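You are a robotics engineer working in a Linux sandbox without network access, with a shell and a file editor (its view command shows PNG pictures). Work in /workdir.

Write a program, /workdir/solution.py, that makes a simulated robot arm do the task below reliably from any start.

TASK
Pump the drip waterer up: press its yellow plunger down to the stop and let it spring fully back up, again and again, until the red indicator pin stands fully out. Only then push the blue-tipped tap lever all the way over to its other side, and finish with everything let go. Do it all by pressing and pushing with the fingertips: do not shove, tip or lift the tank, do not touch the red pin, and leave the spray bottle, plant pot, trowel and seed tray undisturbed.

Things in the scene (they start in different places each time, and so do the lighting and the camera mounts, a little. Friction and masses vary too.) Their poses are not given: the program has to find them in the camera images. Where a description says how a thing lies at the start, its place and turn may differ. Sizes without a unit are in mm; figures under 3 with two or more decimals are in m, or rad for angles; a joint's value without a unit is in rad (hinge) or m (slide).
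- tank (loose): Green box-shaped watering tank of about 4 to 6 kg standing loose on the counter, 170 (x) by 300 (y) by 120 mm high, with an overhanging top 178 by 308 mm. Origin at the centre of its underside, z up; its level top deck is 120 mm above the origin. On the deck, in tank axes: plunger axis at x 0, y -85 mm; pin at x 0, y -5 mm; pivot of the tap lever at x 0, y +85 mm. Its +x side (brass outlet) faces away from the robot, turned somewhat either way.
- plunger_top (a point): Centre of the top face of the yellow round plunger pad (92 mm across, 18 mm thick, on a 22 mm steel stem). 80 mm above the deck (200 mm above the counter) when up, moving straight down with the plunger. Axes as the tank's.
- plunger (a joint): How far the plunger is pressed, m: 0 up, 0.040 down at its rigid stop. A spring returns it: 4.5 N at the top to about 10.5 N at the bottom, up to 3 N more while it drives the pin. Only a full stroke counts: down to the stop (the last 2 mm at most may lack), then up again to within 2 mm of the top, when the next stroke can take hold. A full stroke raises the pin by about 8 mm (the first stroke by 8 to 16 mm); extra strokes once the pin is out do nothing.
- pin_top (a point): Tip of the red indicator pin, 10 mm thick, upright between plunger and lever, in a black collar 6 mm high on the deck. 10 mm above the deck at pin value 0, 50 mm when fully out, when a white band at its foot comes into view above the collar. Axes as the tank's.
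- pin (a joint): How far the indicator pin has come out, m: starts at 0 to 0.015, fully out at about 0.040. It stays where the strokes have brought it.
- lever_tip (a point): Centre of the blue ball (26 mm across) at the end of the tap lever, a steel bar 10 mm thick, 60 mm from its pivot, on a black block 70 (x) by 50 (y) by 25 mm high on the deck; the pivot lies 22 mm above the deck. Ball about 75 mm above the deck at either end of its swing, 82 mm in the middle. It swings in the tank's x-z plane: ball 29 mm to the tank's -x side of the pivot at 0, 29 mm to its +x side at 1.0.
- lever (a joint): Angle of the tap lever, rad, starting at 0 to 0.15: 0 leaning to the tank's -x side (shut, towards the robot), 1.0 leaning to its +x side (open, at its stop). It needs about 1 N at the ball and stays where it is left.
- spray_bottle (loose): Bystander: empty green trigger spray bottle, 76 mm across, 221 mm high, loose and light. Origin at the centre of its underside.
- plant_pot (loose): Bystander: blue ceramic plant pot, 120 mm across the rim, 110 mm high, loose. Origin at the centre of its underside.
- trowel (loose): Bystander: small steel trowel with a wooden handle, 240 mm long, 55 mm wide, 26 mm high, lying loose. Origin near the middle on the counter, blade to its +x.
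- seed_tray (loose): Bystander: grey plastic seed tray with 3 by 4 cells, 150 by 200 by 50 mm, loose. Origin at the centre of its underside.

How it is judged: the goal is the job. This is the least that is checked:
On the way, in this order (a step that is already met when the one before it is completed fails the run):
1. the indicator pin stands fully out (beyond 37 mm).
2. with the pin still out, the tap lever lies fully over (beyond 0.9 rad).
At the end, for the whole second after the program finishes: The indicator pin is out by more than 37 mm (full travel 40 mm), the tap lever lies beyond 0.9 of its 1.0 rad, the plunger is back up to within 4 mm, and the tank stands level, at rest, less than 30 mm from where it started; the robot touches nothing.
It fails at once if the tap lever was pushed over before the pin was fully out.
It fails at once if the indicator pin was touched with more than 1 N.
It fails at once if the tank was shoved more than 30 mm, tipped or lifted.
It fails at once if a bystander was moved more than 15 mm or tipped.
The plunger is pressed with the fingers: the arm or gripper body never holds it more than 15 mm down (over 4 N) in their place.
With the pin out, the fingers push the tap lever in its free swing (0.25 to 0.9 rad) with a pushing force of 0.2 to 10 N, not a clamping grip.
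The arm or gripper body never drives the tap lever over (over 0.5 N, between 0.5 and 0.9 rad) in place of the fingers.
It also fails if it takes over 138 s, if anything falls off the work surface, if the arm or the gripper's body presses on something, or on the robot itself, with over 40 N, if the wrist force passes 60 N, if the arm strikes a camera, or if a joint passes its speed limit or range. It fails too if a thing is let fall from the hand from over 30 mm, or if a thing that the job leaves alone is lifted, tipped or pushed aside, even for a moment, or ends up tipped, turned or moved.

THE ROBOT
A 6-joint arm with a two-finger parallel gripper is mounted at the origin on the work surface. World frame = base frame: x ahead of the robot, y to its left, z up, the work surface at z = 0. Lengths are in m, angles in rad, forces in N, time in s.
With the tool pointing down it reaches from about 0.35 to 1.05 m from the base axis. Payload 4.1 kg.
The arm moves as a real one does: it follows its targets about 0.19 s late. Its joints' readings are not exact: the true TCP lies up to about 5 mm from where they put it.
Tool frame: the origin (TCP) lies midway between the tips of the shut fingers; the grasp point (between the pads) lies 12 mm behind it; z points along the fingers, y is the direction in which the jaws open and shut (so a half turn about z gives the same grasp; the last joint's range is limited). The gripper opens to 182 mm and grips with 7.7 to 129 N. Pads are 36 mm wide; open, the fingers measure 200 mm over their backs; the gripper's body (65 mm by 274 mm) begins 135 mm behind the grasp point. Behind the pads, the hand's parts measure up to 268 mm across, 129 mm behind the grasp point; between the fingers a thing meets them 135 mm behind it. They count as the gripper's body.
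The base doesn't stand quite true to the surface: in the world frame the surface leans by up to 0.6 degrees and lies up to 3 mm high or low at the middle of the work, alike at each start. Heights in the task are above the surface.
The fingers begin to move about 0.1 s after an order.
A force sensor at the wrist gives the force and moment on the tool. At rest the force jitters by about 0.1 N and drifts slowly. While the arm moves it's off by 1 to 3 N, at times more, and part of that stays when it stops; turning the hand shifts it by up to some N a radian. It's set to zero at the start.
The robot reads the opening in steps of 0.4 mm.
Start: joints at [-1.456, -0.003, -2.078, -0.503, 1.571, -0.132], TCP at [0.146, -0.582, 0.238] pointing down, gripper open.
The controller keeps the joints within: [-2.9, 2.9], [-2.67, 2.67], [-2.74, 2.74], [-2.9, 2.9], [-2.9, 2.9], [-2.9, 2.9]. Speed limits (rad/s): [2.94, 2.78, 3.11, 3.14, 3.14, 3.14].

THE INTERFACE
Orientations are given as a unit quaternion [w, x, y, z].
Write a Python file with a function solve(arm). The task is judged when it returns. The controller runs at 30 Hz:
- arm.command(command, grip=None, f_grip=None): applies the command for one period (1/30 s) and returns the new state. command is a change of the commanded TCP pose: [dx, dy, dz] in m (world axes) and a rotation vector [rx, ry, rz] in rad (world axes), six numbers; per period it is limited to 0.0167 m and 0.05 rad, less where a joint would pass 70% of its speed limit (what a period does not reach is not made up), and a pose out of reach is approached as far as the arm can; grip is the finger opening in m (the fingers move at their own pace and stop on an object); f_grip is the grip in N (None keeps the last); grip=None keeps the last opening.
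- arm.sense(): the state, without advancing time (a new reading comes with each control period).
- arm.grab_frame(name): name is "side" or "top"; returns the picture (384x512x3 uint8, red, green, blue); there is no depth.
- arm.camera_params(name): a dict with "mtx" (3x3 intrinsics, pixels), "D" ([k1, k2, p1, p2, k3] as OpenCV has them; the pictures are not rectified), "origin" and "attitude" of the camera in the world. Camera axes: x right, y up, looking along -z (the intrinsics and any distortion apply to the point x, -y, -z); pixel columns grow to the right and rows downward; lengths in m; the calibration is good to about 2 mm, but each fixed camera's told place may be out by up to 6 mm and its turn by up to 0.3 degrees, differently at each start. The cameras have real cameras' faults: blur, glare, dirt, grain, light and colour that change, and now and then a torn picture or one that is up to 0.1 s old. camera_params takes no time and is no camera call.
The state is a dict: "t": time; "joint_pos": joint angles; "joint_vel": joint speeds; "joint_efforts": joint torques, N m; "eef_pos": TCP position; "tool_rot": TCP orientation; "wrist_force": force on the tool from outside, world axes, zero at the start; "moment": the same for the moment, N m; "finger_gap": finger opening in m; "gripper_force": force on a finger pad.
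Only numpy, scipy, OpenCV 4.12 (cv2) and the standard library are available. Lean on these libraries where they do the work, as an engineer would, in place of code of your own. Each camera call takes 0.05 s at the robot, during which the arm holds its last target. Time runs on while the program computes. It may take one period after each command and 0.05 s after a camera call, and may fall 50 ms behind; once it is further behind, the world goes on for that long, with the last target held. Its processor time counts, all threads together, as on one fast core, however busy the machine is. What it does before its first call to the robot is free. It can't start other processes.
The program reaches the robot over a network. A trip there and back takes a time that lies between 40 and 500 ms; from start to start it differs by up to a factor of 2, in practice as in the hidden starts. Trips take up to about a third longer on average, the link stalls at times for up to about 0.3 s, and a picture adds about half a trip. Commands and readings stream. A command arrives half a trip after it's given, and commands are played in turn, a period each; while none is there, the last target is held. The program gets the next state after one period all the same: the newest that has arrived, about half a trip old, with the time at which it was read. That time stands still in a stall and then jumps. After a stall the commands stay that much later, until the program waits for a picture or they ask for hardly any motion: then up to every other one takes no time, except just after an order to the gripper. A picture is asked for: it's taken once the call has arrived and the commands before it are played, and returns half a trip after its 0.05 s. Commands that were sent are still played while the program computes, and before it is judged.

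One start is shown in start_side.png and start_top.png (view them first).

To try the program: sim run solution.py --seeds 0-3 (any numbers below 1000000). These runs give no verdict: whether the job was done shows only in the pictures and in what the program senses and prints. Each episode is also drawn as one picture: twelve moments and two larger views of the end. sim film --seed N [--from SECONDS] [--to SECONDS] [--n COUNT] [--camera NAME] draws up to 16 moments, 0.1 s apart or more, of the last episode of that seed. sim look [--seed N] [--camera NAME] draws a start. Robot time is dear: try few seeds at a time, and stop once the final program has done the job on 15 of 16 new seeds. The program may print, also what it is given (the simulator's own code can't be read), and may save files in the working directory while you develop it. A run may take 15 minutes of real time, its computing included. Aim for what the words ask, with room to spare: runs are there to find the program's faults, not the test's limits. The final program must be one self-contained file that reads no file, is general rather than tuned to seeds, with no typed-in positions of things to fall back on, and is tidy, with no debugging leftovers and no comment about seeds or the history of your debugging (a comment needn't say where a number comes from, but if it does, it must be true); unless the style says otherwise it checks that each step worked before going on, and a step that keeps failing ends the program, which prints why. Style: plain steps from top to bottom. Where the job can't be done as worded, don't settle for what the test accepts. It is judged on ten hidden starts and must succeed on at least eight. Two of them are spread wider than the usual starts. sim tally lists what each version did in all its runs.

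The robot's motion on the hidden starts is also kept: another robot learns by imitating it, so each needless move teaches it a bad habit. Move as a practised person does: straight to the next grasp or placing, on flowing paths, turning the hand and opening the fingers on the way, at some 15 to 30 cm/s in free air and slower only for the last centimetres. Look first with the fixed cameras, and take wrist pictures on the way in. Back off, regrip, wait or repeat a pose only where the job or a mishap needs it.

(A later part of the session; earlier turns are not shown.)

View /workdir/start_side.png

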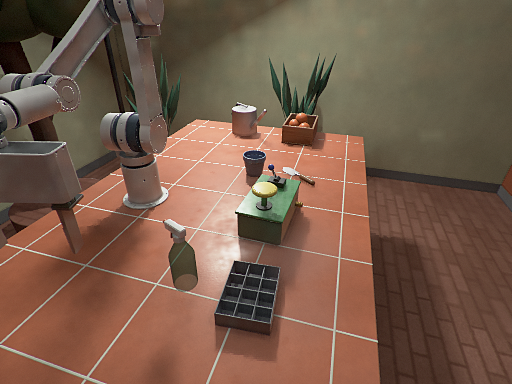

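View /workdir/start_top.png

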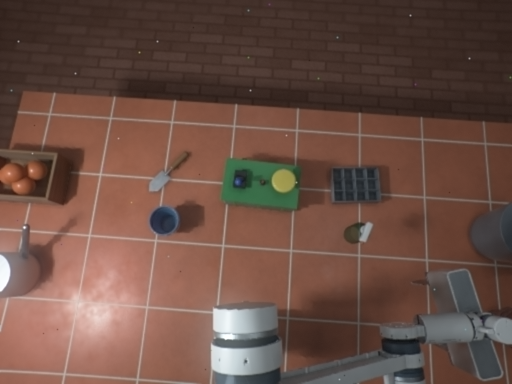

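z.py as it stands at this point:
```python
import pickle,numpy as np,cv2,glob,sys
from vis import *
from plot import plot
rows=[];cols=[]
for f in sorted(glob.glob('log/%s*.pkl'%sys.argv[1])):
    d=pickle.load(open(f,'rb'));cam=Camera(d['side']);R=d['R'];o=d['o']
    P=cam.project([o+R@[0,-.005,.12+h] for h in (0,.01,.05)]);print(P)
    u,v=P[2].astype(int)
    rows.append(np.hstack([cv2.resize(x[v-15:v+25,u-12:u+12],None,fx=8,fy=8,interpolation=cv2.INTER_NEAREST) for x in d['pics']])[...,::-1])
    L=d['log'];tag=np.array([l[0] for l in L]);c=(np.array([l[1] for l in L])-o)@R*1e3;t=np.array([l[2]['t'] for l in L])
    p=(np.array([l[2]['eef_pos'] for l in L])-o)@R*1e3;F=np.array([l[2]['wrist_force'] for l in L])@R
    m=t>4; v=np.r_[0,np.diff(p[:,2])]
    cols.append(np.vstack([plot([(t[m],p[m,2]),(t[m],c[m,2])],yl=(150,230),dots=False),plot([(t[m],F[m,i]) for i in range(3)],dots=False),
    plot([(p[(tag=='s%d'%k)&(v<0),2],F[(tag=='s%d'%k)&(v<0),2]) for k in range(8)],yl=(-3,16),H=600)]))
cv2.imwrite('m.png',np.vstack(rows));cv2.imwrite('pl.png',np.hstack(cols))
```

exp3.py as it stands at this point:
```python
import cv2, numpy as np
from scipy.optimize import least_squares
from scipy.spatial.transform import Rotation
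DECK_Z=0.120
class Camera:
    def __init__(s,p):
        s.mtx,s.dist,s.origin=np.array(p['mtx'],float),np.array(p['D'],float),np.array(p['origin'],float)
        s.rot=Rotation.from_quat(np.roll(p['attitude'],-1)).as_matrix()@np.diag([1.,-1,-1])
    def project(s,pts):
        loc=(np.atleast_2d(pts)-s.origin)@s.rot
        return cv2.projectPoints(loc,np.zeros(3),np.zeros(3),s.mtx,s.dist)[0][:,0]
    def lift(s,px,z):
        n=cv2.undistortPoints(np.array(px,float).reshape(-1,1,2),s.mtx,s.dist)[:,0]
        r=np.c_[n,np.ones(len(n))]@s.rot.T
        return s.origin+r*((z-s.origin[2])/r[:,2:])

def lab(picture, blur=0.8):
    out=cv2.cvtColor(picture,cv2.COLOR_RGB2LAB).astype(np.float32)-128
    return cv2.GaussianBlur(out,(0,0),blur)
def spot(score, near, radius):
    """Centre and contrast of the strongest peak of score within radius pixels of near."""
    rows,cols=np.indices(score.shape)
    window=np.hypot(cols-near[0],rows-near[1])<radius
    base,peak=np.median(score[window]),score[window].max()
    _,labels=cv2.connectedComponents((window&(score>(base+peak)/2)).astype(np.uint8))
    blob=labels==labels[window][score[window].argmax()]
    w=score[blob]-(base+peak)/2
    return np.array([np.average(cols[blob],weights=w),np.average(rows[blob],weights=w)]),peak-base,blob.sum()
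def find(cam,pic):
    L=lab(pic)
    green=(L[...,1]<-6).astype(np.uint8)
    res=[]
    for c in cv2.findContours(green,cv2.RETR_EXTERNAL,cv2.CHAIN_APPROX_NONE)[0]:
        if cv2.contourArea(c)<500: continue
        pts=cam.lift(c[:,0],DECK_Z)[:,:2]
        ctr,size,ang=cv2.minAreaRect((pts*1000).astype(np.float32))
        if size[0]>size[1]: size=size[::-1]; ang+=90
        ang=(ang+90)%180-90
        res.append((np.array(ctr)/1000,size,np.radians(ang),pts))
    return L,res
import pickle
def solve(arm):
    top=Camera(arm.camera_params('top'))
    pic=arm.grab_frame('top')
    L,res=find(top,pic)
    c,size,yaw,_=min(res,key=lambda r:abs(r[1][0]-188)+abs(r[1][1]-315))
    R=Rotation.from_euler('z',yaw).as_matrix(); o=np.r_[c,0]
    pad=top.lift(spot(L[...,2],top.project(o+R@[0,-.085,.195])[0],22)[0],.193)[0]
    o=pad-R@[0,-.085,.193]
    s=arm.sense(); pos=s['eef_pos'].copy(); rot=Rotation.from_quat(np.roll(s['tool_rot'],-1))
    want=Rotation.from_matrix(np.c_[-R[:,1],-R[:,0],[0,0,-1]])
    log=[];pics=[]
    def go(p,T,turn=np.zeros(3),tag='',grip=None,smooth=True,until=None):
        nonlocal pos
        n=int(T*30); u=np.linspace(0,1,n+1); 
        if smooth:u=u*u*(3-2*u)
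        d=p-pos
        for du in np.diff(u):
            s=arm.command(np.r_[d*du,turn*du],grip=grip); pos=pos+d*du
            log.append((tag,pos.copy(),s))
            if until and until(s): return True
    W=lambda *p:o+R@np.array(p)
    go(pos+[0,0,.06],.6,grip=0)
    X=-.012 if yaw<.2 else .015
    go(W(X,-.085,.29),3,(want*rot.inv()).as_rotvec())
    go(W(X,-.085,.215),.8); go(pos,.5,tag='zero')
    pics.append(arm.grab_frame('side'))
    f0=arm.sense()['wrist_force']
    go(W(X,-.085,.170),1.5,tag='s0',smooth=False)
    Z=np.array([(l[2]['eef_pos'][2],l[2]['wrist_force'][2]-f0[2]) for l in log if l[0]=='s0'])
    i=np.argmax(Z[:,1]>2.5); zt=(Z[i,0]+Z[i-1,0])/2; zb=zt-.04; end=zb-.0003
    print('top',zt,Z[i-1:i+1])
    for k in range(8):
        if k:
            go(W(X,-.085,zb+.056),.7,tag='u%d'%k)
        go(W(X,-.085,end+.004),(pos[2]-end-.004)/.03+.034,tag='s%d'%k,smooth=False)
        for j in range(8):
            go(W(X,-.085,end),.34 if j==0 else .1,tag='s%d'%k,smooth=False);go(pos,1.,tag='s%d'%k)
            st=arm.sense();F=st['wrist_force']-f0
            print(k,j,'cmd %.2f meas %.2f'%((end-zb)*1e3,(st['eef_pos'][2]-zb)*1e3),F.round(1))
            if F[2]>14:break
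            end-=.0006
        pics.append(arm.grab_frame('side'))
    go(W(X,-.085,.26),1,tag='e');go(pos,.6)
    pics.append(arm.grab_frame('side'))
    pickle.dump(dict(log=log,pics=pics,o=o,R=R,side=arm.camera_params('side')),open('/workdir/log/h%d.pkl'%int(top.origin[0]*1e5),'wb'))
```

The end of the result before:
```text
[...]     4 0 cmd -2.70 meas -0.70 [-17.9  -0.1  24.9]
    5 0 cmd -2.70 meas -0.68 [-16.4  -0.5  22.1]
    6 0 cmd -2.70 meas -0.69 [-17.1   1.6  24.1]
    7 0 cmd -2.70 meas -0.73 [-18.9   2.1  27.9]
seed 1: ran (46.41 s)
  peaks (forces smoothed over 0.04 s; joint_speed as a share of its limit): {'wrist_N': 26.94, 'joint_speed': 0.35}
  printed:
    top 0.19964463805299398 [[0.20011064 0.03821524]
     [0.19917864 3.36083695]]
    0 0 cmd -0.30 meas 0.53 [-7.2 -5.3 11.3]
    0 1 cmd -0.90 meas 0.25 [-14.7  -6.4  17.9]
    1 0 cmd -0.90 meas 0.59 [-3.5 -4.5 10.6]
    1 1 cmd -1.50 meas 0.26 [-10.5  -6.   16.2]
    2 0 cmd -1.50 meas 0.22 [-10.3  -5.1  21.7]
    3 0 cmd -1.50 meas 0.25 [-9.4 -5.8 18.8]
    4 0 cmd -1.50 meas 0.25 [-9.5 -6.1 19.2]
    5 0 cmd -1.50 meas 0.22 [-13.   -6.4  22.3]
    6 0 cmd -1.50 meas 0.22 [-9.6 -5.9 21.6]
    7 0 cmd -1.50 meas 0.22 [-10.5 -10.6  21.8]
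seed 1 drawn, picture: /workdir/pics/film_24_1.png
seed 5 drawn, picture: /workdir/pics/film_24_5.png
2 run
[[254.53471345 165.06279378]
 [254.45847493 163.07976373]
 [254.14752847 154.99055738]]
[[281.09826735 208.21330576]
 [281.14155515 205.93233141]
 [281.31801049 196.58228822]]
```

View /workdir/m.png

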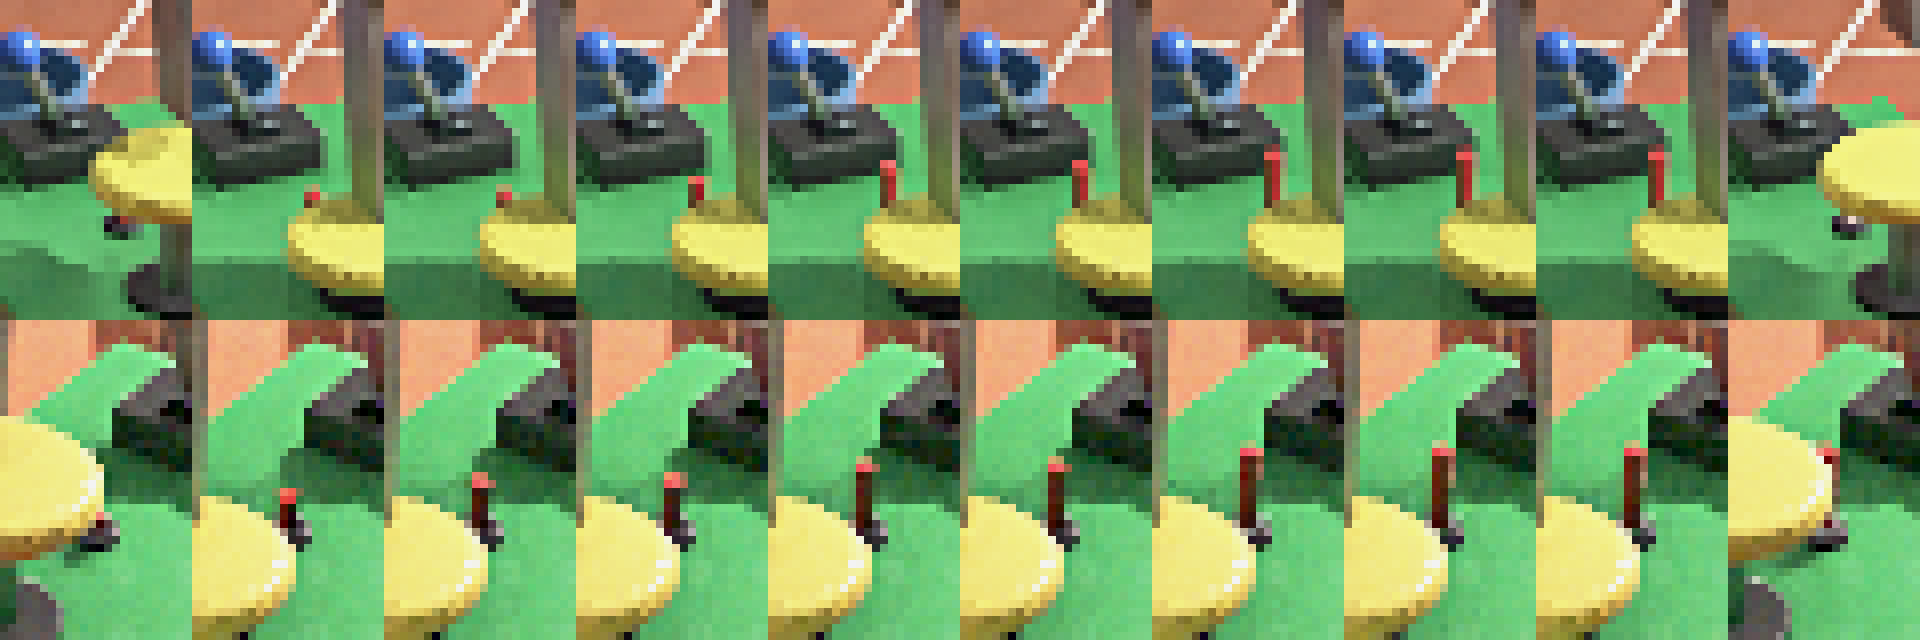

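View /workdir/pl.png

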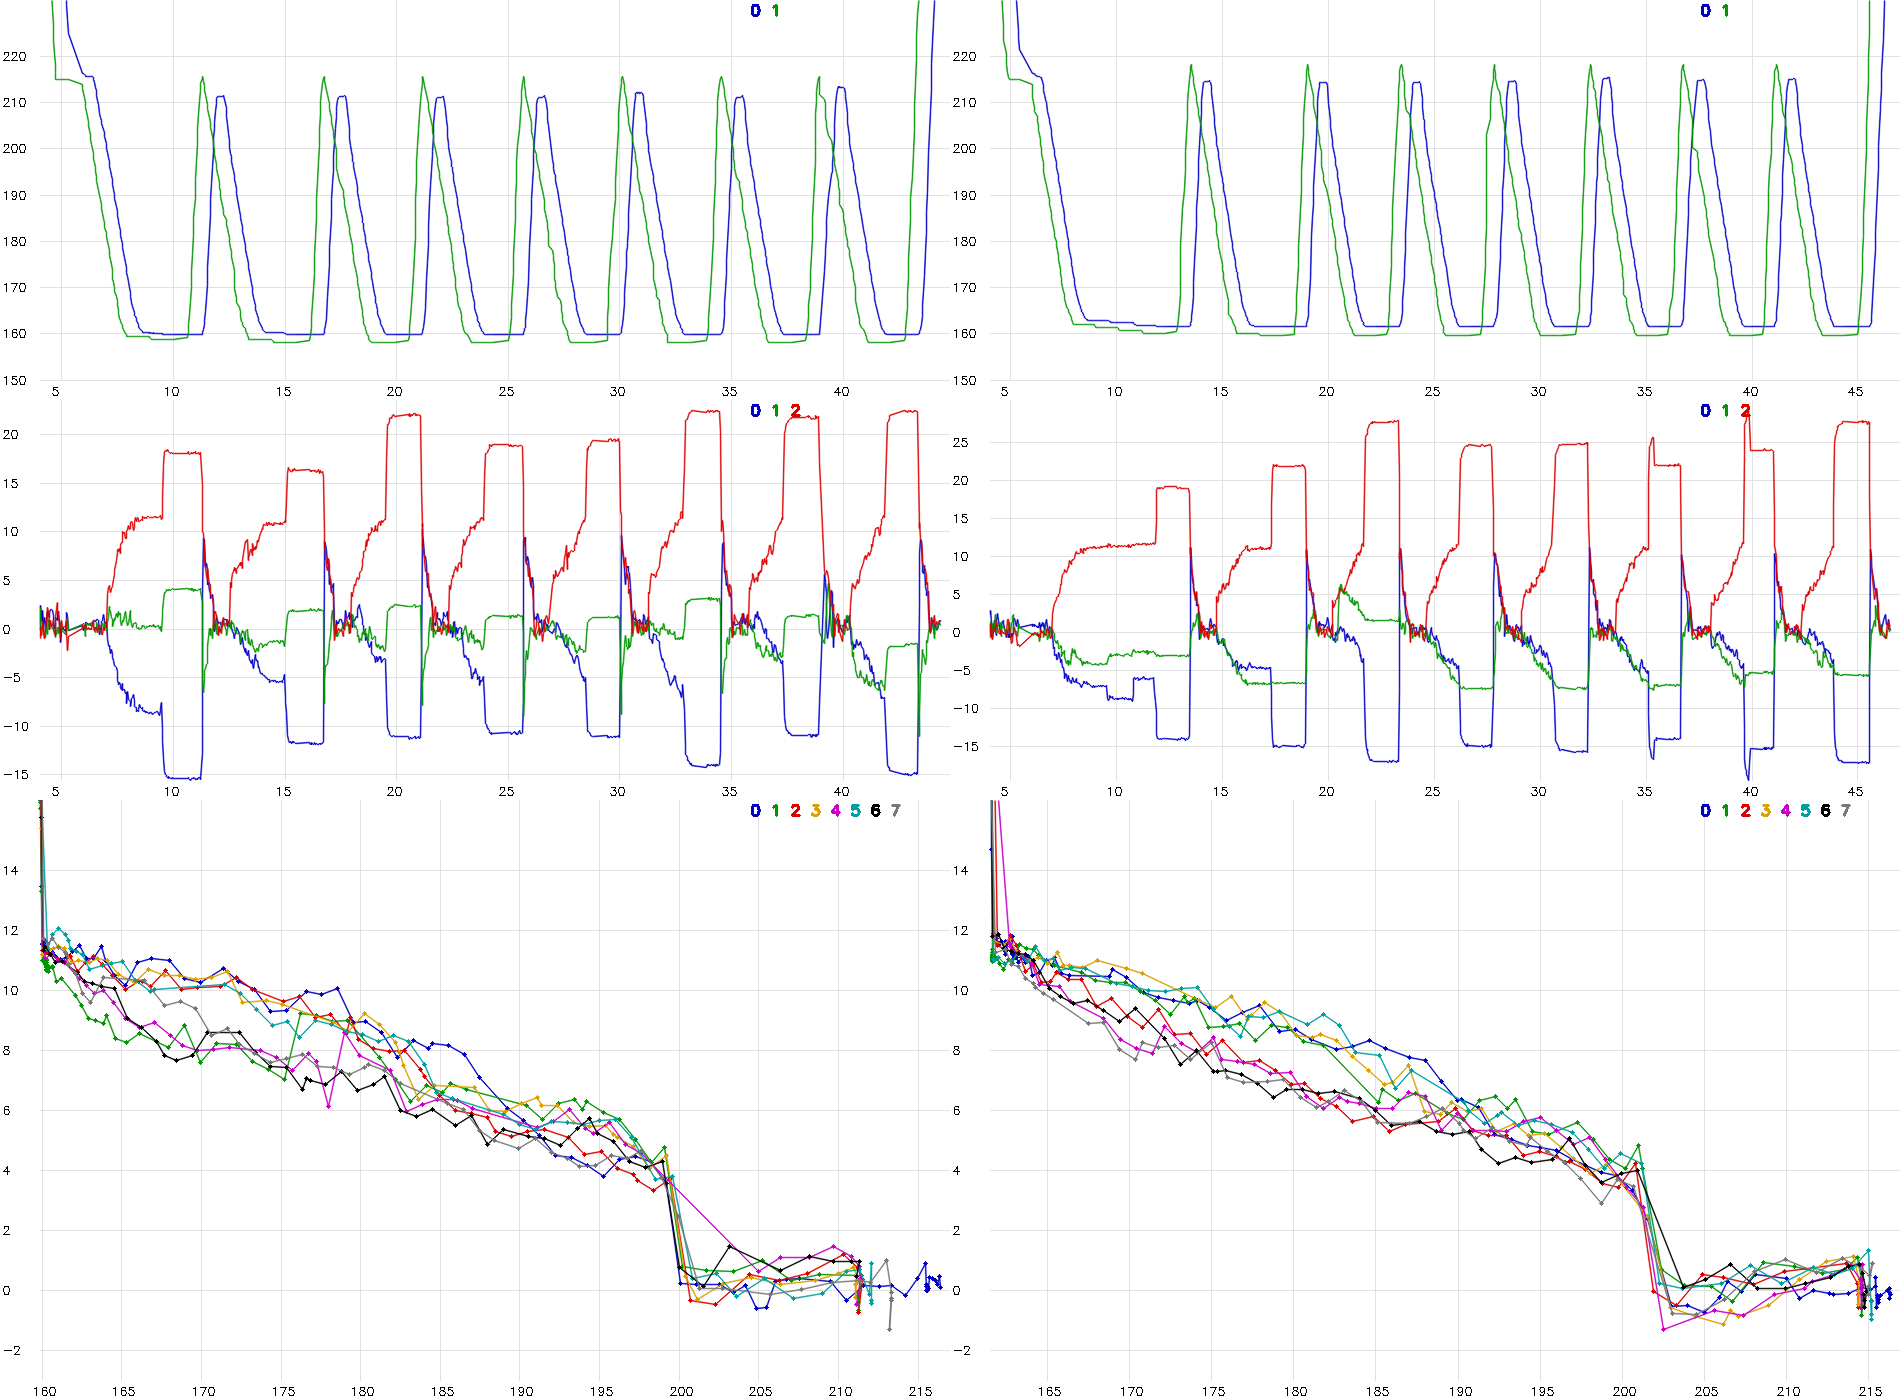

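```bash
cd /workdir; sed -e "s/zb+.056),.7,tag='u%d'%k)/zb+.056),1.9,tag='u%d'%k,smooth=False)/" -e 's#log/h#log/i#' -e 's/for k in range(8)/for k in range(6)/' -e 's/end=zb-.0003/end=zb-.001/' exp3.py > exp4.py
sed -e "s/zb+.056),.7,tag='u%d'%k)/zb+.06),.24,tag='u%d'%k,smooth=False);go(pos,.2,tag='u%d'%k)/" -e 's#log/h#log/j#' -e 's/for k in range(8)/for k in range(6)/' -e 's/end=zb-.0003/end=zb-.001/' exp3.py > exp5.py
sim run exp4.py --seeds 5,1|grep -v cmd;sim run exp5.py --seeds 5,1|grep -v cmd
python3 - <<'E'
s=open('z.py').read()
s=s.replace("yl=(-3,16),H=600)]","yl=(2,13),xl=(158,205),H=500),plot([(p[(v>0.02)&((tag=='u%d'%k)|(tag=='s%d'%k)),2],F[(v>.02)&((tag=='u%d'%k)|(tag=='s%d'%k)),2]) for k in range(8)][1:],yl=(0,13),xl=(158,205),H=500)]").replace("plot([(t[m],p[m,2]),(t[m],c[m,2])],yl=(150,230),dots=False),","").replace("v<0","v<-.02")
open('z.py','w').write(s)
E
python3 z.py '[ij]'; python3 -c "
import cv2;a=cv2.imread('pl.png');cv2.imwrite('pl.png',a[:,:1900]);cv2.imwrite('pl2.png',a[:,1900:])"
```

View /workdir/m.png

View /workdir/pl.png

View /workdir/pl2.png

```text
seed 5: ran (43.44 s)
  peaks (forces smoothed over 0.04 s; joint_speed as a share of its limit): {'wrist_N': 26.57, 'joint_speed': 0.3}
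  printed:
    top 0.20224831887184425 [[ 0.20298341 -0.40901164]
     [ 0.20151323  2.53127544]]
seed 1: ran (41.36 s)
  peaks (forces smoothed over 0.04 s; joint_speed as a share of its limit): {'wrist_N': 29.39, 'joint_speed': 0.35}
  printed:
    top 0.19964463805299398 [[0.20011064 0.03821524]
     [0.19917864 3.36083695]]
seed 1 drawn, picture: /workdir/pics/film_26_1.png
seed 5 drawn, picture: /workdir/pics/film_26_5.png
2 run
seed 5: ran (36.87 s, 0.05 s of it while the program computed)
  peaks (forces smoothed over 0.04 s; joint_speed as a share of its limit): {'wrist_N': 31.54, 'joint_speed': 0.3}
  printed:
    top 0.2019589753997322 [[ 0.20243598 -0.36596124]
     [ 0.20148198  2.52899425]]
seed 1: ran (34.59 s, 0.05 s of it while the program computed)
  peaks (forces smoothed over 0.04 s; joint_speed as a share of its limit): {'wrist_N': 33.41, 'joint_speed': 0.35}
  printed:
    top 0.19956273888353274 [[0.20002836 0.72682269]
     [0.19909712 4.07299914]]
seed 1 drawn, picture: /workdir/pics/film_28_1.png
seed 5 drawn, picture: /workdir/pics/film_28_5.png
2 run
[[254.53471345 165.06279378]
 [254.45847493 163.07976373]
 [254.14752847 154.99055738]]
[[281.09826735 208.21330576]
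 [281.14155515 205.93233141]
 [281.31801049 196.58228822]]
[[254.53471345 165.06279378]
 [254.45847493 163.07976373]
 [254.14752847 154.99055738]]
[[281.09826735 208.21330576]
 [281.14155515 205.93233141]
 [281.31801049 196.58228822]]
```

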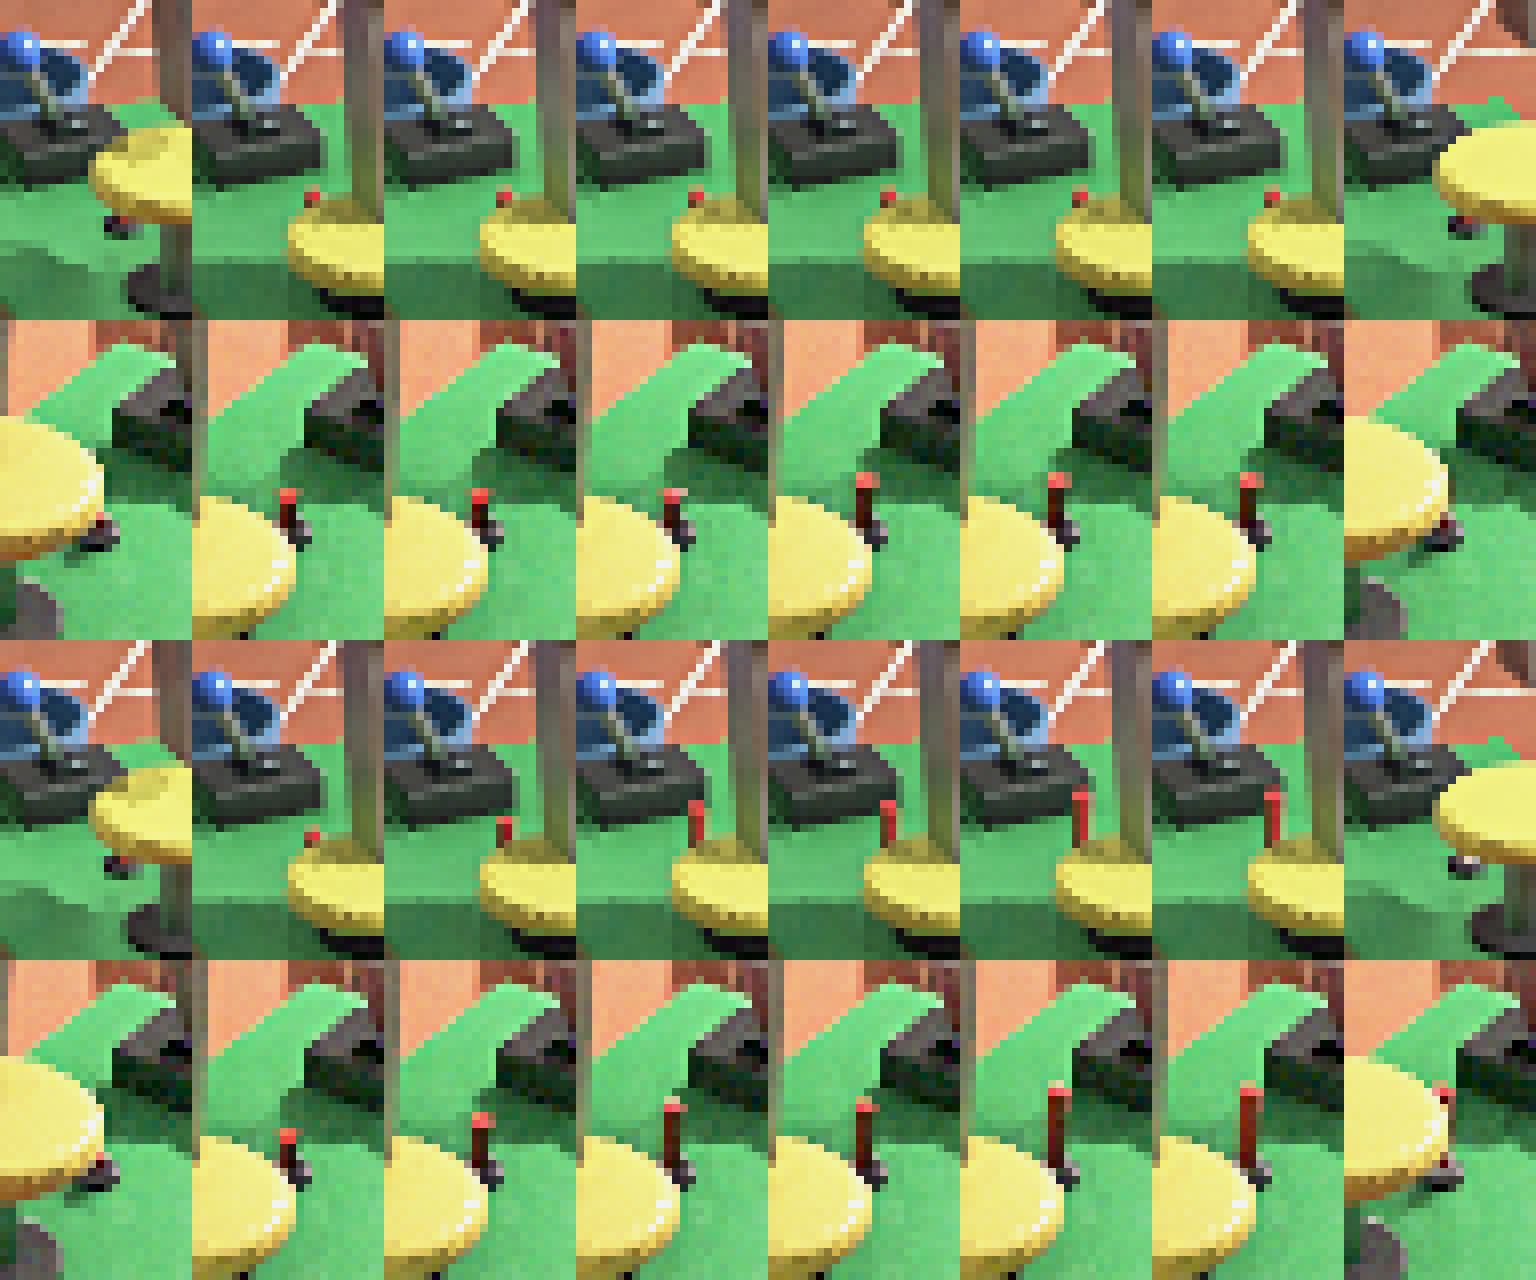

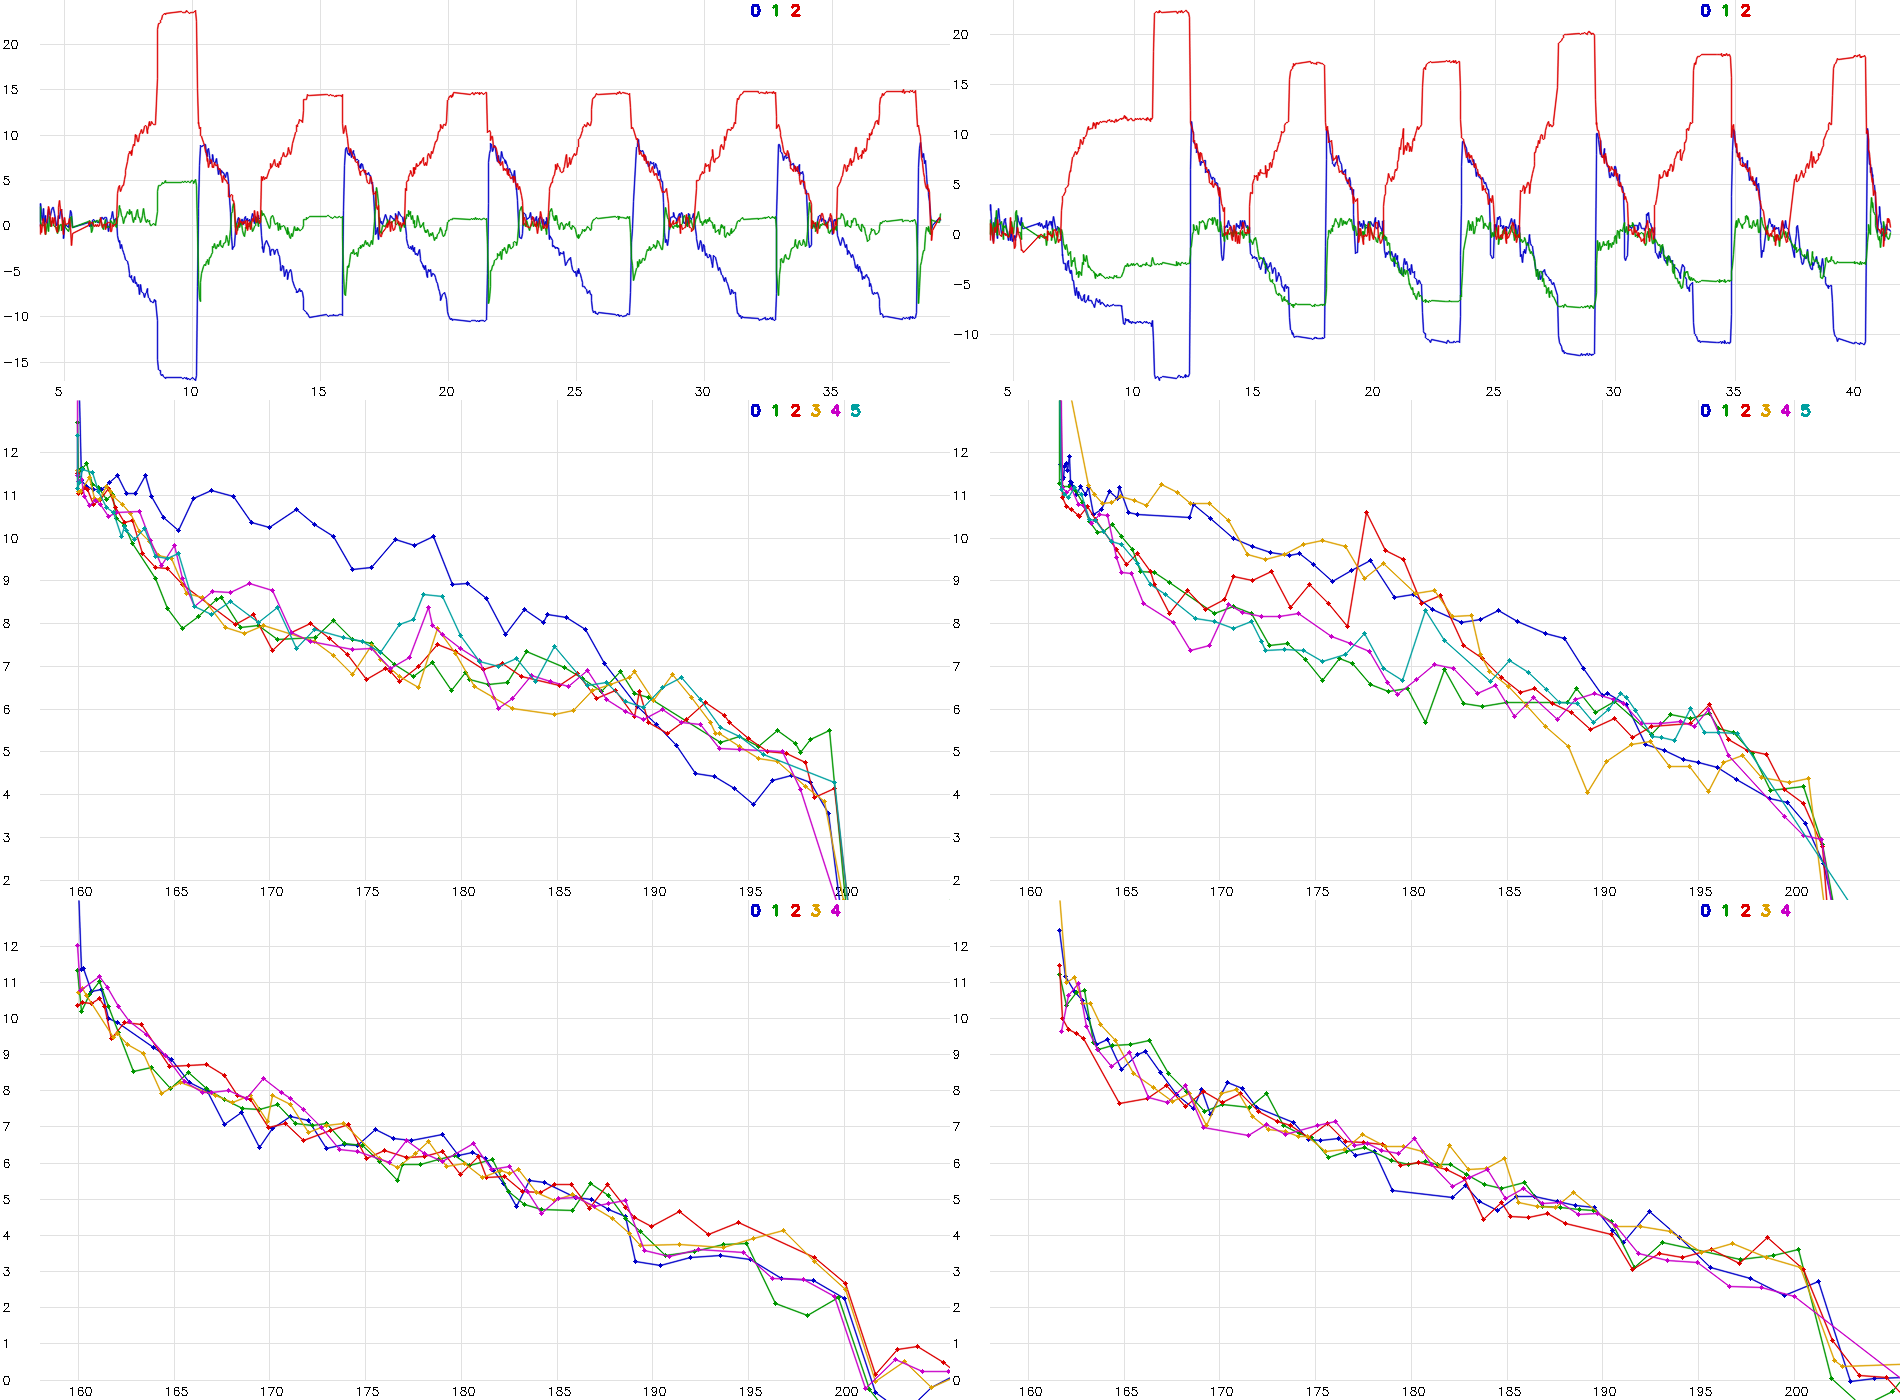

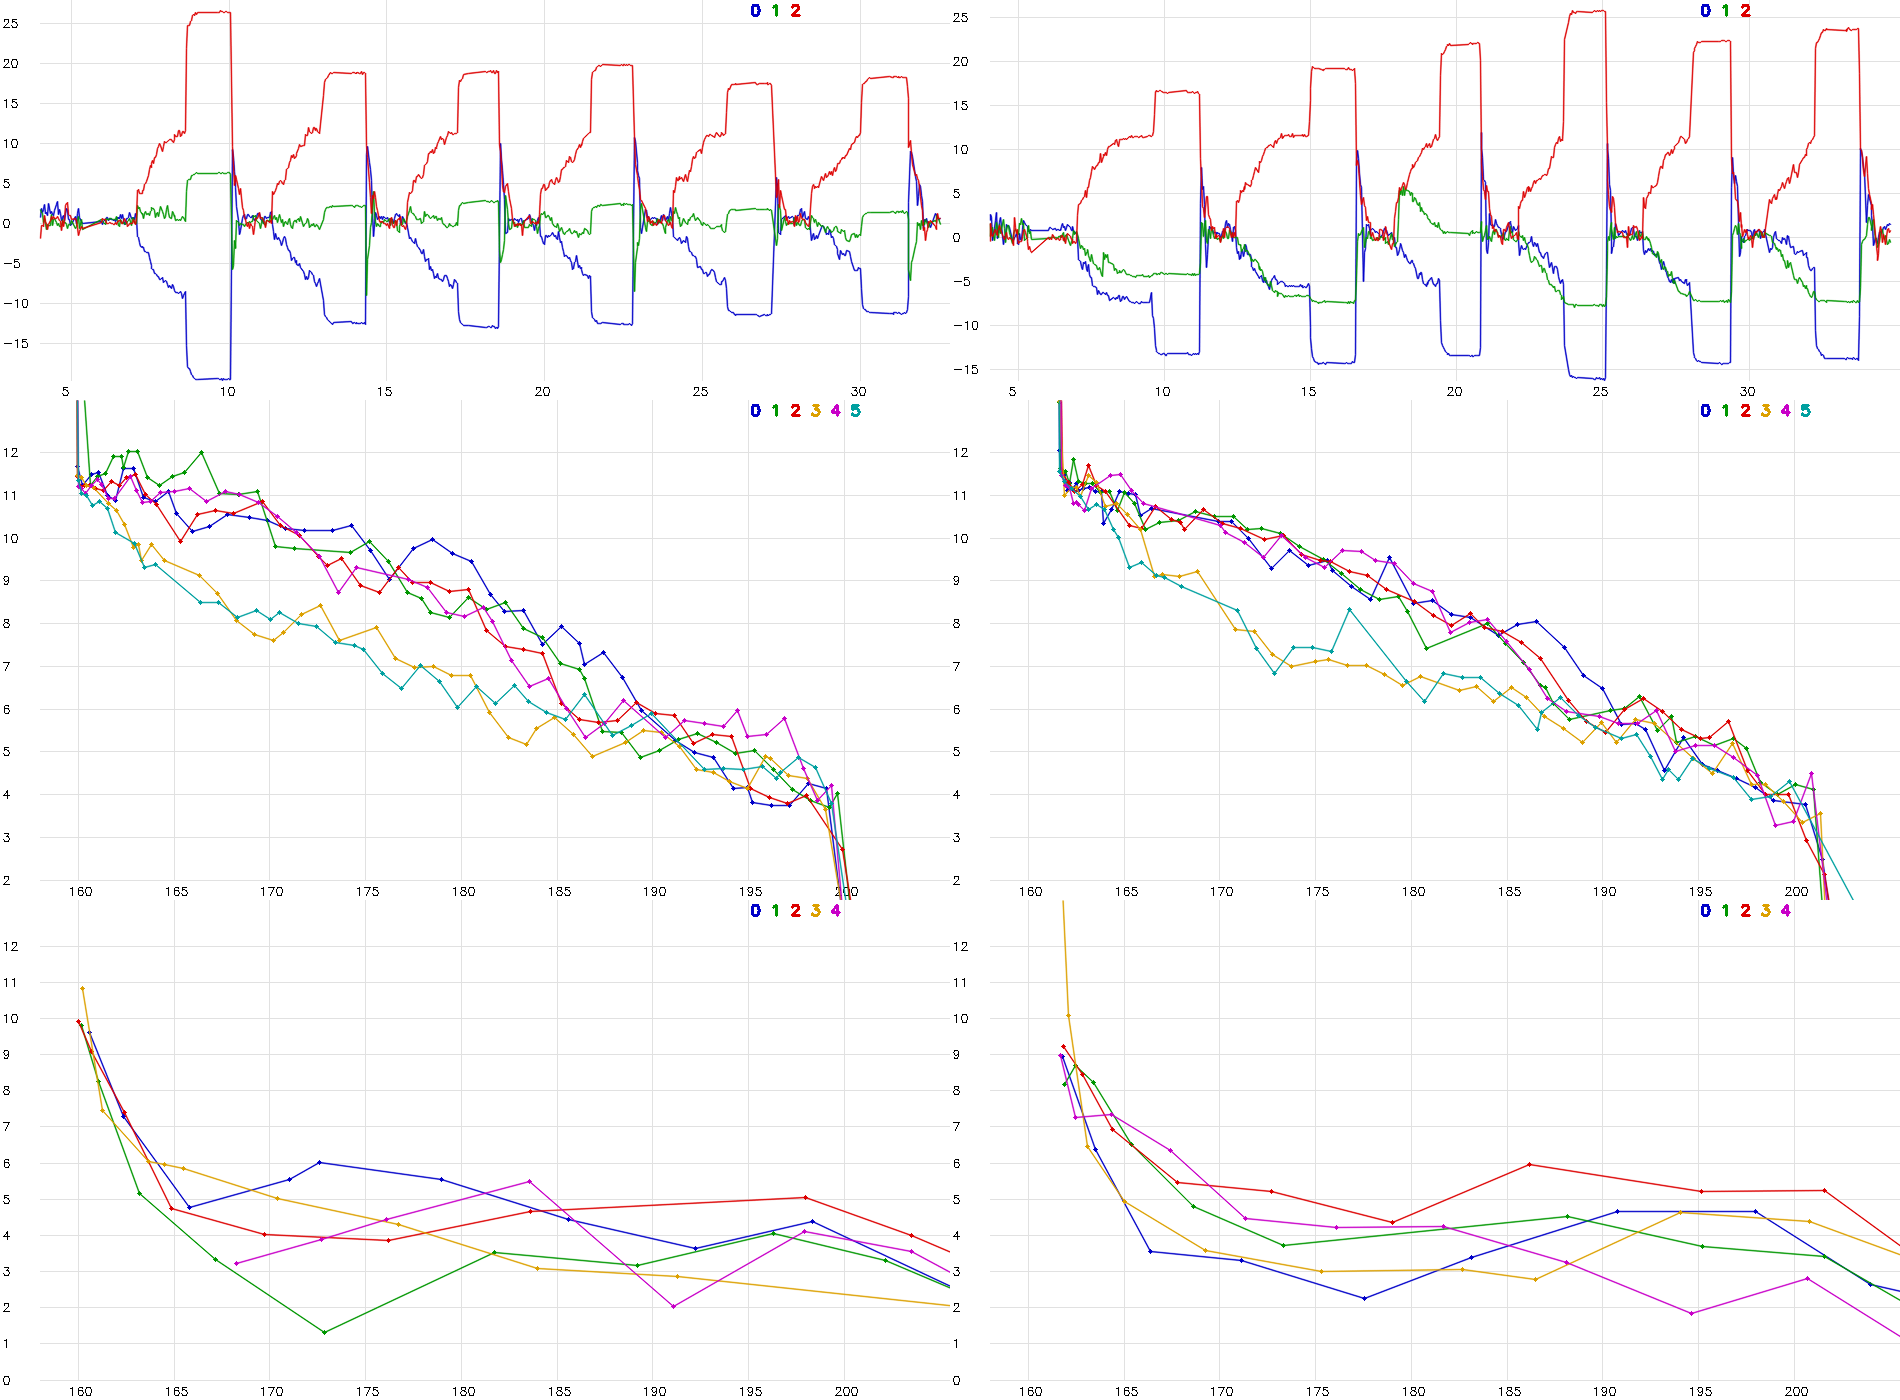

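```bash
cd /workdir; cat > solution.py <<'E'
"""Pump the drip waterer until its pin is out, then push the tap lever over."""
import cv2
import numpy as np
from scipy.interpolate import BPoly
from scipy.optimize import least_squares
from scipy.spatial import ConvexHull
from scipy.spatial.transform import Rotation

PERIOD = 1 / 30
UP = np.array([0.0, 0.0, 1.0])

# The waterer, in tank axes (m, rad).
DECK_Z = 0.120
DECK_SIZE = np.array([0.178, 0.308])
BODY_SIZE = np.array([0.170, 0.300])
PAD_TOP = np.array([0.0, -0.085, 0.200])
PAD_MIDDLE = PAD_TOP - 0.009 * UP
STROKE = 0.040
PIN_FOOT = np.array([0.0, -0.005, DECK_Z])
PIVOT = np.array([0.0, 0.085, DECK_Z + 0.022])
LEVER_LENGTH = 0.060
BALL_RADIUS = 0.013

# The motion.
TRAVEL_SPEED = 0.28
PRESS_SPEED = 0.035
RELEASE_SPEED = 0.40
ACCELERATION = 0.6
HOVER = 0.018
STOP_FORCE = 14.0
FINGER_THICKNESS = 0.010
PUSH_GAP = 0.024


class Failure(Exception):
    """A step did not work and the job cannot go on."""


class Camera:
    def __init__(self, arm, name):
        params = arm.camera_params(name)
        self.arm, self.name = arm, name
        self.mtx, self.dist = np.array(params["mtx"], float), np.array(params["D"], float)
        self.origin = np.array(params["origin"], float)
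        self.axes = rotation(params["attitude"]).as_matrix() * [1, -1, -1]

    def picture(self):
        return self.arm.grab_frame(self.name)

    def project(self, points):
        local = (np.atleast_2d(points) - self.origin) @ self.axes
        return cv2.projectPoints(local, np.zeros(3), np.zeros(3), self.mtx, self.dist)[0].squeeze()

    def lift(self, pixels, height):
        """The points at a given height that are seen at these pixels."""
        flat = cv2.undistortPoints(np.array(pixels, float).reshape(-1, 1, 2), self.mtx, self.dist)[:, 0]
        rays = np.c_[flat, np.ones(len(flat))] @ self.axes.T
        return (self.origin + rays * (height - self.origin[2]) / rays[:, 2:]).squeeze()


class Tank:
    def __init__(self, x, y, yaw):
        self.origin, self.yaw = np.array([x, y, 0.0]), yaw
        self.axes = Rotation.from_euler("z", yaw).as_matrix()

    def world(self, points):
        return self.origin + np.asarray(points) @ self.axes.T


class Hand:
    """Streams tool targets and keeps the readings that come back."""

    def __init__(self, arm):
        self.arm = arm
        self.readings = [arm.sense()]
        self.target = np.array(self.readings[0]["eef_pos"], float)
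        self.attitude = rotation(self.readings[0]["tool_rot"])

    def step(self, target, turn=np.zeros(3), grip=None):
        """One control period. Returns whether a new reading came with it."""
        state = self.arm.command(np.r_[target - self.target, turn], grip=grip, f_grip=7.7)
        self.target = np.array(target)
        self.attitude = Rotation.from_rotvec(turn) * self.attitude
        fresh = state["t"] > self.readings[-1]["t"]
        if fresh:
            self.readings.append(state)
        return fresh

    def follow(self, path, speed, start_speed=0.02, end_speed=0.02, jaw_yaw=None, grip=None):
        """Run along a path of close points, turning the jaws to jaw_yaw on the way."""
        along = np.r_[0, np.cumsum(np.linalg.norm(np.diff(path, axis=0), axis=1))]
        turn = np.zeros(3)
        if jaw_yaw is not None:
            goal = Rotation.from_euler("xz", [np.pi, jaw_yaw - np.pi / 2])
            turn = (goal * self.attitude.inv()).as_rotvec()
        done, length = 0.0, along[-1]
        while done < length:
            pace = min(speed, np.sqrt(start_speed**2 + 2 * ACCELERATION * done),
                       np.sqrt(end_speed**2 + 2 * ACCELERATION * (length - done)))
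            advance = min(pace * PERIOD, length - done)
            done += advance
            self.step([np.interp(done, along, axis) for axis in path.T], turn * advance / length, grip)

    def curve(self, *points):
        """A Bezier curve from the present target, steered by the points, to the last of them."""
        return BPoly(np.array([self.target, *points])[:, None], [0, 1])(np.linspace(0, 1, 200))

    def creep(self, velocity, reach, felt):
        """Creep on until felt(reading). Returns False if that is not so within reach."""
        start, fresh = self.target, True
        while not felt(self.readings[-1]):
            if np.linalg.norm(self.target - start) > reach:
                return False
            fresh = self.step(self.target + fresh * PERIOD * velocity)
        return True

    def heights_and_loads(self, since):
        return np.array([(s["eef_pos"][2], s["wrist_force"][2]) for s in self.readings[since:]]).T


def rotation(quaternion):
    return Rotation.from_quat(np.roll(quaternion, -1))


def ball_at(angle):
    """Centre of the lever's ball in tank axes, for one lever angle or many."""
    lean = np.asarray(angle)[..., None] - 0.5
    return PIVOT + LEVER_LENGTH * (np.sin(lean) * [1, 0, 0] + np.cos(lean) * UP)


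def to_lab(picture):
    """Lightness, green-to-red and blue-to-yellow, each centred on zero and lightly smoothed."""
    return cv2.GaussianBlur(cv2.cvtColor(picture, cv2.COLOR_RGB2LAB).astype(np.float32) - 128, (0, 0), 0.8)


def find_spot(score, near, radius):
    """Centre and contrast of the strongest blob of score within radius pixels of near."""
    mask = cv2.circle(np.zeros(score.shape, np.uint8), np.round(near).astype(int), radius, 1, -1)
    if not mask.any():
        return near, 0.0
    base = np.median(score[mask > 0])
    _, peak, _, (column, row) = cv2.minMaxLoc(score, mask)
    above = (score - (base + peak) / 2) * mask
    labels = cv2.connectedComponents((above >= 0).astype(np.uint8) * mask)[1]
    moments = cv2.moments((above + 1e-3) * (labels == labels[row, column]))
    return np.array([moments["m10"], moments["m01"]]) / moments["m00"], peak - base


def fit_tank(camera, lab, outline):
    """Fit the tank's pose to a green outline with its pad and ball. None if they do not match."""
    corners = np.array([[1, 1], [1, -1], [-1, 1], [-1, -1]]) / 2
    box = np.r_[np.c_[corners * DECK_SIZE, np.full(4, DECK_Z)], np.c_[corners * BODY_SIZE, np.zeros(4)]]
    centre, size, degrees = cv2.minAreaRect(camera.lift(outline, DECK_Z)[:, :2].astype(np.float32))
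    if np.abs(np.sort(size) - DECK_SIZE).max() > 0.06:
        return None
    yaw = np.radians((degrees + 90 * (size[0] > size[1]) + 90) % 180 - 90)
    rough = Tank(*centre, yaw)
    pad, pad_contrast = find_spot(lab[..., 2], camera.project(rough.world(PAD_MIDDLE)), 22)
    ball, ball_contrast = find_spot(-lab[..., 2], camera.project(rough.world(ball_at(0.075))), 9)

    def misfit(guess):
        tank = Tank(*guess[:3])
        edges = ConvexHull(camera.project(tank.world(box))).equations
        outside = (outline @ edges[:, :2].T + edges[:, 2]).max(axis=1) - guess[3]
        marks = camera.project(tank.world([PAD_MIDDLE, ball_at(0.075)])) - [pad, ball]
        return np.r_[outside / 4, 2 * marks[0], marks[1] * [1, 0.5]]

    fit = least_squares(misfit, [*centre, yaw, 0.0], loss="soft_l1", f_scale=0.5, x_scale=[0.004, 0.004, 0.03, 1])
    print("FIT", fit.x.round(4), np.degrees(fit.x[2] - yaw).round(1), fit.fun[-4:].round(2), (4 * np.percentile(np.abs(fit.fun[:-4]), [50, 80])).round(2), int(pad_contrast), int(ball_contrast))
    if min(pad_contrast, ball_contrast) < 6 or np.abs(fit.fun[-4:]).max() > 3:
        return None
    return Tank(*fit.x[:3])


def find_tank(camera):
    for _ in range(5):
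        lab = to_lab(camera.picture())
        counter = np.median(lab[..., 1])
        green = (lab[..., 1] < (counter + np.percentile(lab[..., 1], 0.3)) / 2).astype(np.uint8)
        for outline in cv2.findContours(green, cv2.RETR_EXTERNAL, cv2.CHAIN_APPROX_NONE)[0]:
            if cv2.contourArea(outline) > 1000 and (tank := fit_tank(camera, lab, outline[:, 0])):
                return tank
    raise Failure("the tank was not found in the top picture")


def choose_press_point(tank, camera):
    """A place on the pad, and a jaw direction, that leave the side camera a view of the pin."""
    pad, pin = tank.world([PAD_TOP, PIN_FOOT])
    across = np.cross(pin - camera.origin, UP)
    across /= np.linalg.norm(across)
    aside = (pad - pin) @ across
    shift = np.copysign(np.clip(0.045 - abs(aside), 0, 0.028), aside)
    return pad + shift * across, np.arctan2(across[1], across[0])


def find_contact(heights, loads):
    """The last height at which the fingers were still free, from the step in the load."""
    def misfit(top):
        return np.var(loads - (heights < top) * (4.0 + 150 * (top - heights)))

    top = min(heights, key=misfit)
    free, pressed = loads[heights >= top], loads[heights < top]
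    if len(pressed) < 3 or np.median(pressed) - np.median(free) < 2.5:
        return None
    return top


def solve(arm):
    hand = Hand(arm)
    top_camera, side_camera = Camera(arm, "top"), Camera(arm, "side")
    tank = find_tank(top_camera)
    press, jaw_yaw = choose_press_point(tank, side_camera)
    start = hand.target
    hand.follow(hand.curve(start + 0.13 * UP, press + 0.16 * UP, press + 0.12 * UP, press + HOVER * UP),
                TRAVEL_SPEED, end_speed=PRESS_SPEED, jaw_yaw=jaw_yaw, grip=0.0)
    since = len(hand.readings)
    hand.follow(hand.curve(press - 0.028 * UP), PRESS_SPEED, PRESS_SPEED, PRESS_SPEED)
    while True:
        heights, loads = hand.heights_and_loads(since)
        near = np.abs(heights - press[2]) < 0.016
        if heights[-1] < press[2] - 0.008 and (top := find_contact(heights[near], loads[near])):
            break
        hand.step(hand.target)
    zero = np.median(loads[near & (heights >= top)])
    stop = top - STROKE
    at = lambda z: np.r_[press[:2], z]
    drives = idle = 0
    for k in range(9):
        bite = 0.0003 if k == 0 else 0.001
        hand.follow(hand.curve(at(stop + 0.002)), PRESS_SPEED, PRESS_SPEED, PRESS_SPEED)
        hand.follow(hand.curve(at(stop - bite)), 0.012)
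        hand.creep(-0.0012 * UP, 0.012, lambda s: s["wrist_force"][2] - zero > STOP_FORCE and s["eef_pos"][2] < stop + 0.004)
        heights, loads = hand.heights_and_loads(since)
        print("stroke", k, "stop err %.2f cmd %.2f" % ((heights[-1] - stop) * 1e3, (hand.target[2] - heights[-1]) * 1e3), end=" ")
        stop = heights[-1]
        depth = stop + STROKE - heights
        down = np.arange(len(depth)) > heights.argmax()
        extra = loads - zero - 3.7 - 150 * depth
        e = [np.mean(extra[down & (depth > a) & (depth < b)]) for a, b in ((0.019, 0.026), (0.026, 0.033))]
        drove = min(e) > 1.0
        drives += drove
        idle = 0 if drove else idle + 1
        print(np.round(e, 2), drove, round(hand.readings[-1]["t"], 1))
        side_camera.picture()
        if drives >= 4 or (drives == 3 and idle >= 3) or k == 8:
            break
        since = len(hand.readings)
        hand.follow(hand.curve(at(stop + STROKE + HOVER)), RELEASE_SPEED, RELEASE_SPEED, RELEASE_SPEED)
        for _ in range(4):
            hand.step(hand.target)
    tank.origin[2] = stop + STROKE - PAD_TOP[2]
    hand.follow(hand.curve(at(stop + STROKE + 0.008)), 0.2, 0.1, 0.2)
    offset = np.array([-BALL_RADIUS - FINGER_THICKNESS - PUSH_GAP / 2, 0, -0.011])
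    swing = tank.world(ball_at(np.linspace(-0.2, 0.8, 50)) + offset)
    lead = tank.axes[:, 0]
    hand.follow(hand.curve(hand.target + 0.04 * UP, swing[0] - 0.05 * lead + 0.08 * UP, swing[0] - 0.04 * lead, swing[0]),
                0.2, 0.2, 0.04, jaw_yaw=tank.yaw, grip=PUSH_GAP)
    hand.follow(swing, 0.04, 0.04, 0.04)
    rest = np.median([s["wrist_force"] for s in hand.readings[-20:]], axis=0)
    ok = hand.creep(0.008 * (lead - 0.3 * UP), 0.03, lambda s: (rest - s["wrist_force"]) @ lead > 3.5)
    print("lever", ok, ((hand.readings[-1]["eef_pos"] - tank.world(ball_at(1.0) + offset)) @ tank.axes * 1e3).round(1))
    hand.follow(hand.curve(hand.target - 0.03 * lead, hand.target - 0.03 * lead + 0.08 * UP), 0.2)
    for _ in range(10):
        hand.step(hand.target)
    side_camera.picture()
E
cat > mk.sh <<'E'
#!/bin/bash
# dev copy of solution.py that records everything
cp solution.py dev.py; cat >> dev.py <<F

import pickle
_solve=solve
class Rec:
    def __init__(s,arm): s.a=arm; s.log=[]; s.pics=[]
    def sense(s): return s.a.sense()
    def camera_params(s,n): return s.a.camera_params(n)
    def command(s,c,**k):
        st=s.a.command(c,**k); s.log.append((np.array(c),st)); return st
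    def grab_frame(s,n):
        p=s.a.grab_frame(n); s.pics.append((n,len(s.log),p)); return p
def solve(arm):
    r=Rec(arm); s0=arm.sense()
    try: _solve(r)
    finally:
        r.grab_frame('top'); r.grab_frame('side')
        P={n:arm.camera_params(n) for n in('top','side')}
        key='$1_%d'%int(P['top']['origin'][0]*1e5); print('log',key)
        pickle.dump(dict(log=r.log,pics=r.pics,s0=s0,P=P),open('/workdir/log/%s.pkl'%key,'wb'))
F
E
chmod +x mk.sh; cat > t3.py <<'E'
import pickle,glob,time,numpy as np,solution as S
np.set_printoptions(suppress=True,linewidth=200)
class A:
    def __init__(s,d):s.d=d
    def camera_params(s,n):return s.d[n+'_p']
    def grab_frame(s,n):return s.d[n][0]
for f in sorted(glob.glob('data/p*.pkl')):
    t=time.time();S.find_tank(S.Camera(A(pickle.load(open(f,'rb'))),'top'));t=time.time()-t
print(t)
E
python3 t3.py
```

```text
FIT [ 0.6259 -0.0117 -0.225  -1.7875] -1.4 [ 3.44 -2.59  1.27 -0.42] [0.54 1.08] 30 15
FIT [ 0.6259 -0.0117 -0.225  -1.7875] -1.4 [ 3.44 -2.59  1.27 -0.42] [0.54 1.08] 30 15
FIT [ 0.6259 -0.0117 -0.225  -1.7875] -1.4 [ 3.44 -2.59  1.27 -0.42] [0.54 1.08] 30 15
FIT [ 0.6259 -0.0117 -0.225  -1.7875] -1.4 [ 3.44 -2.59  1.27 -0.42] [0.54 1.08] 30 15
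FIT [ 0.6259 -0.0117 -0.225  -1.7875] -1.4 [ 3.44 -2.59  1.27 -0.42] [0.54 1.08] 30 15
Traceback (most recent call last):
  File "/workdir/t3.py", line 8, in <module>
    t=time.time();S.find_tank(S.Camera(A(pickle.load(open(f,'rb'))),'top'));t=time.time()-t
                  ~~~~~~~~~~~^^^^^^^^^^^^^^^^^^^^^^^^^^^^^^^^^^^^^^^^^^^^^^
  File "/workdir/solution.py", line 183, in find_tank
    raise Failure("the tank was not found in the top picture")
solution.Failure: the tank was not found in the top picture
```

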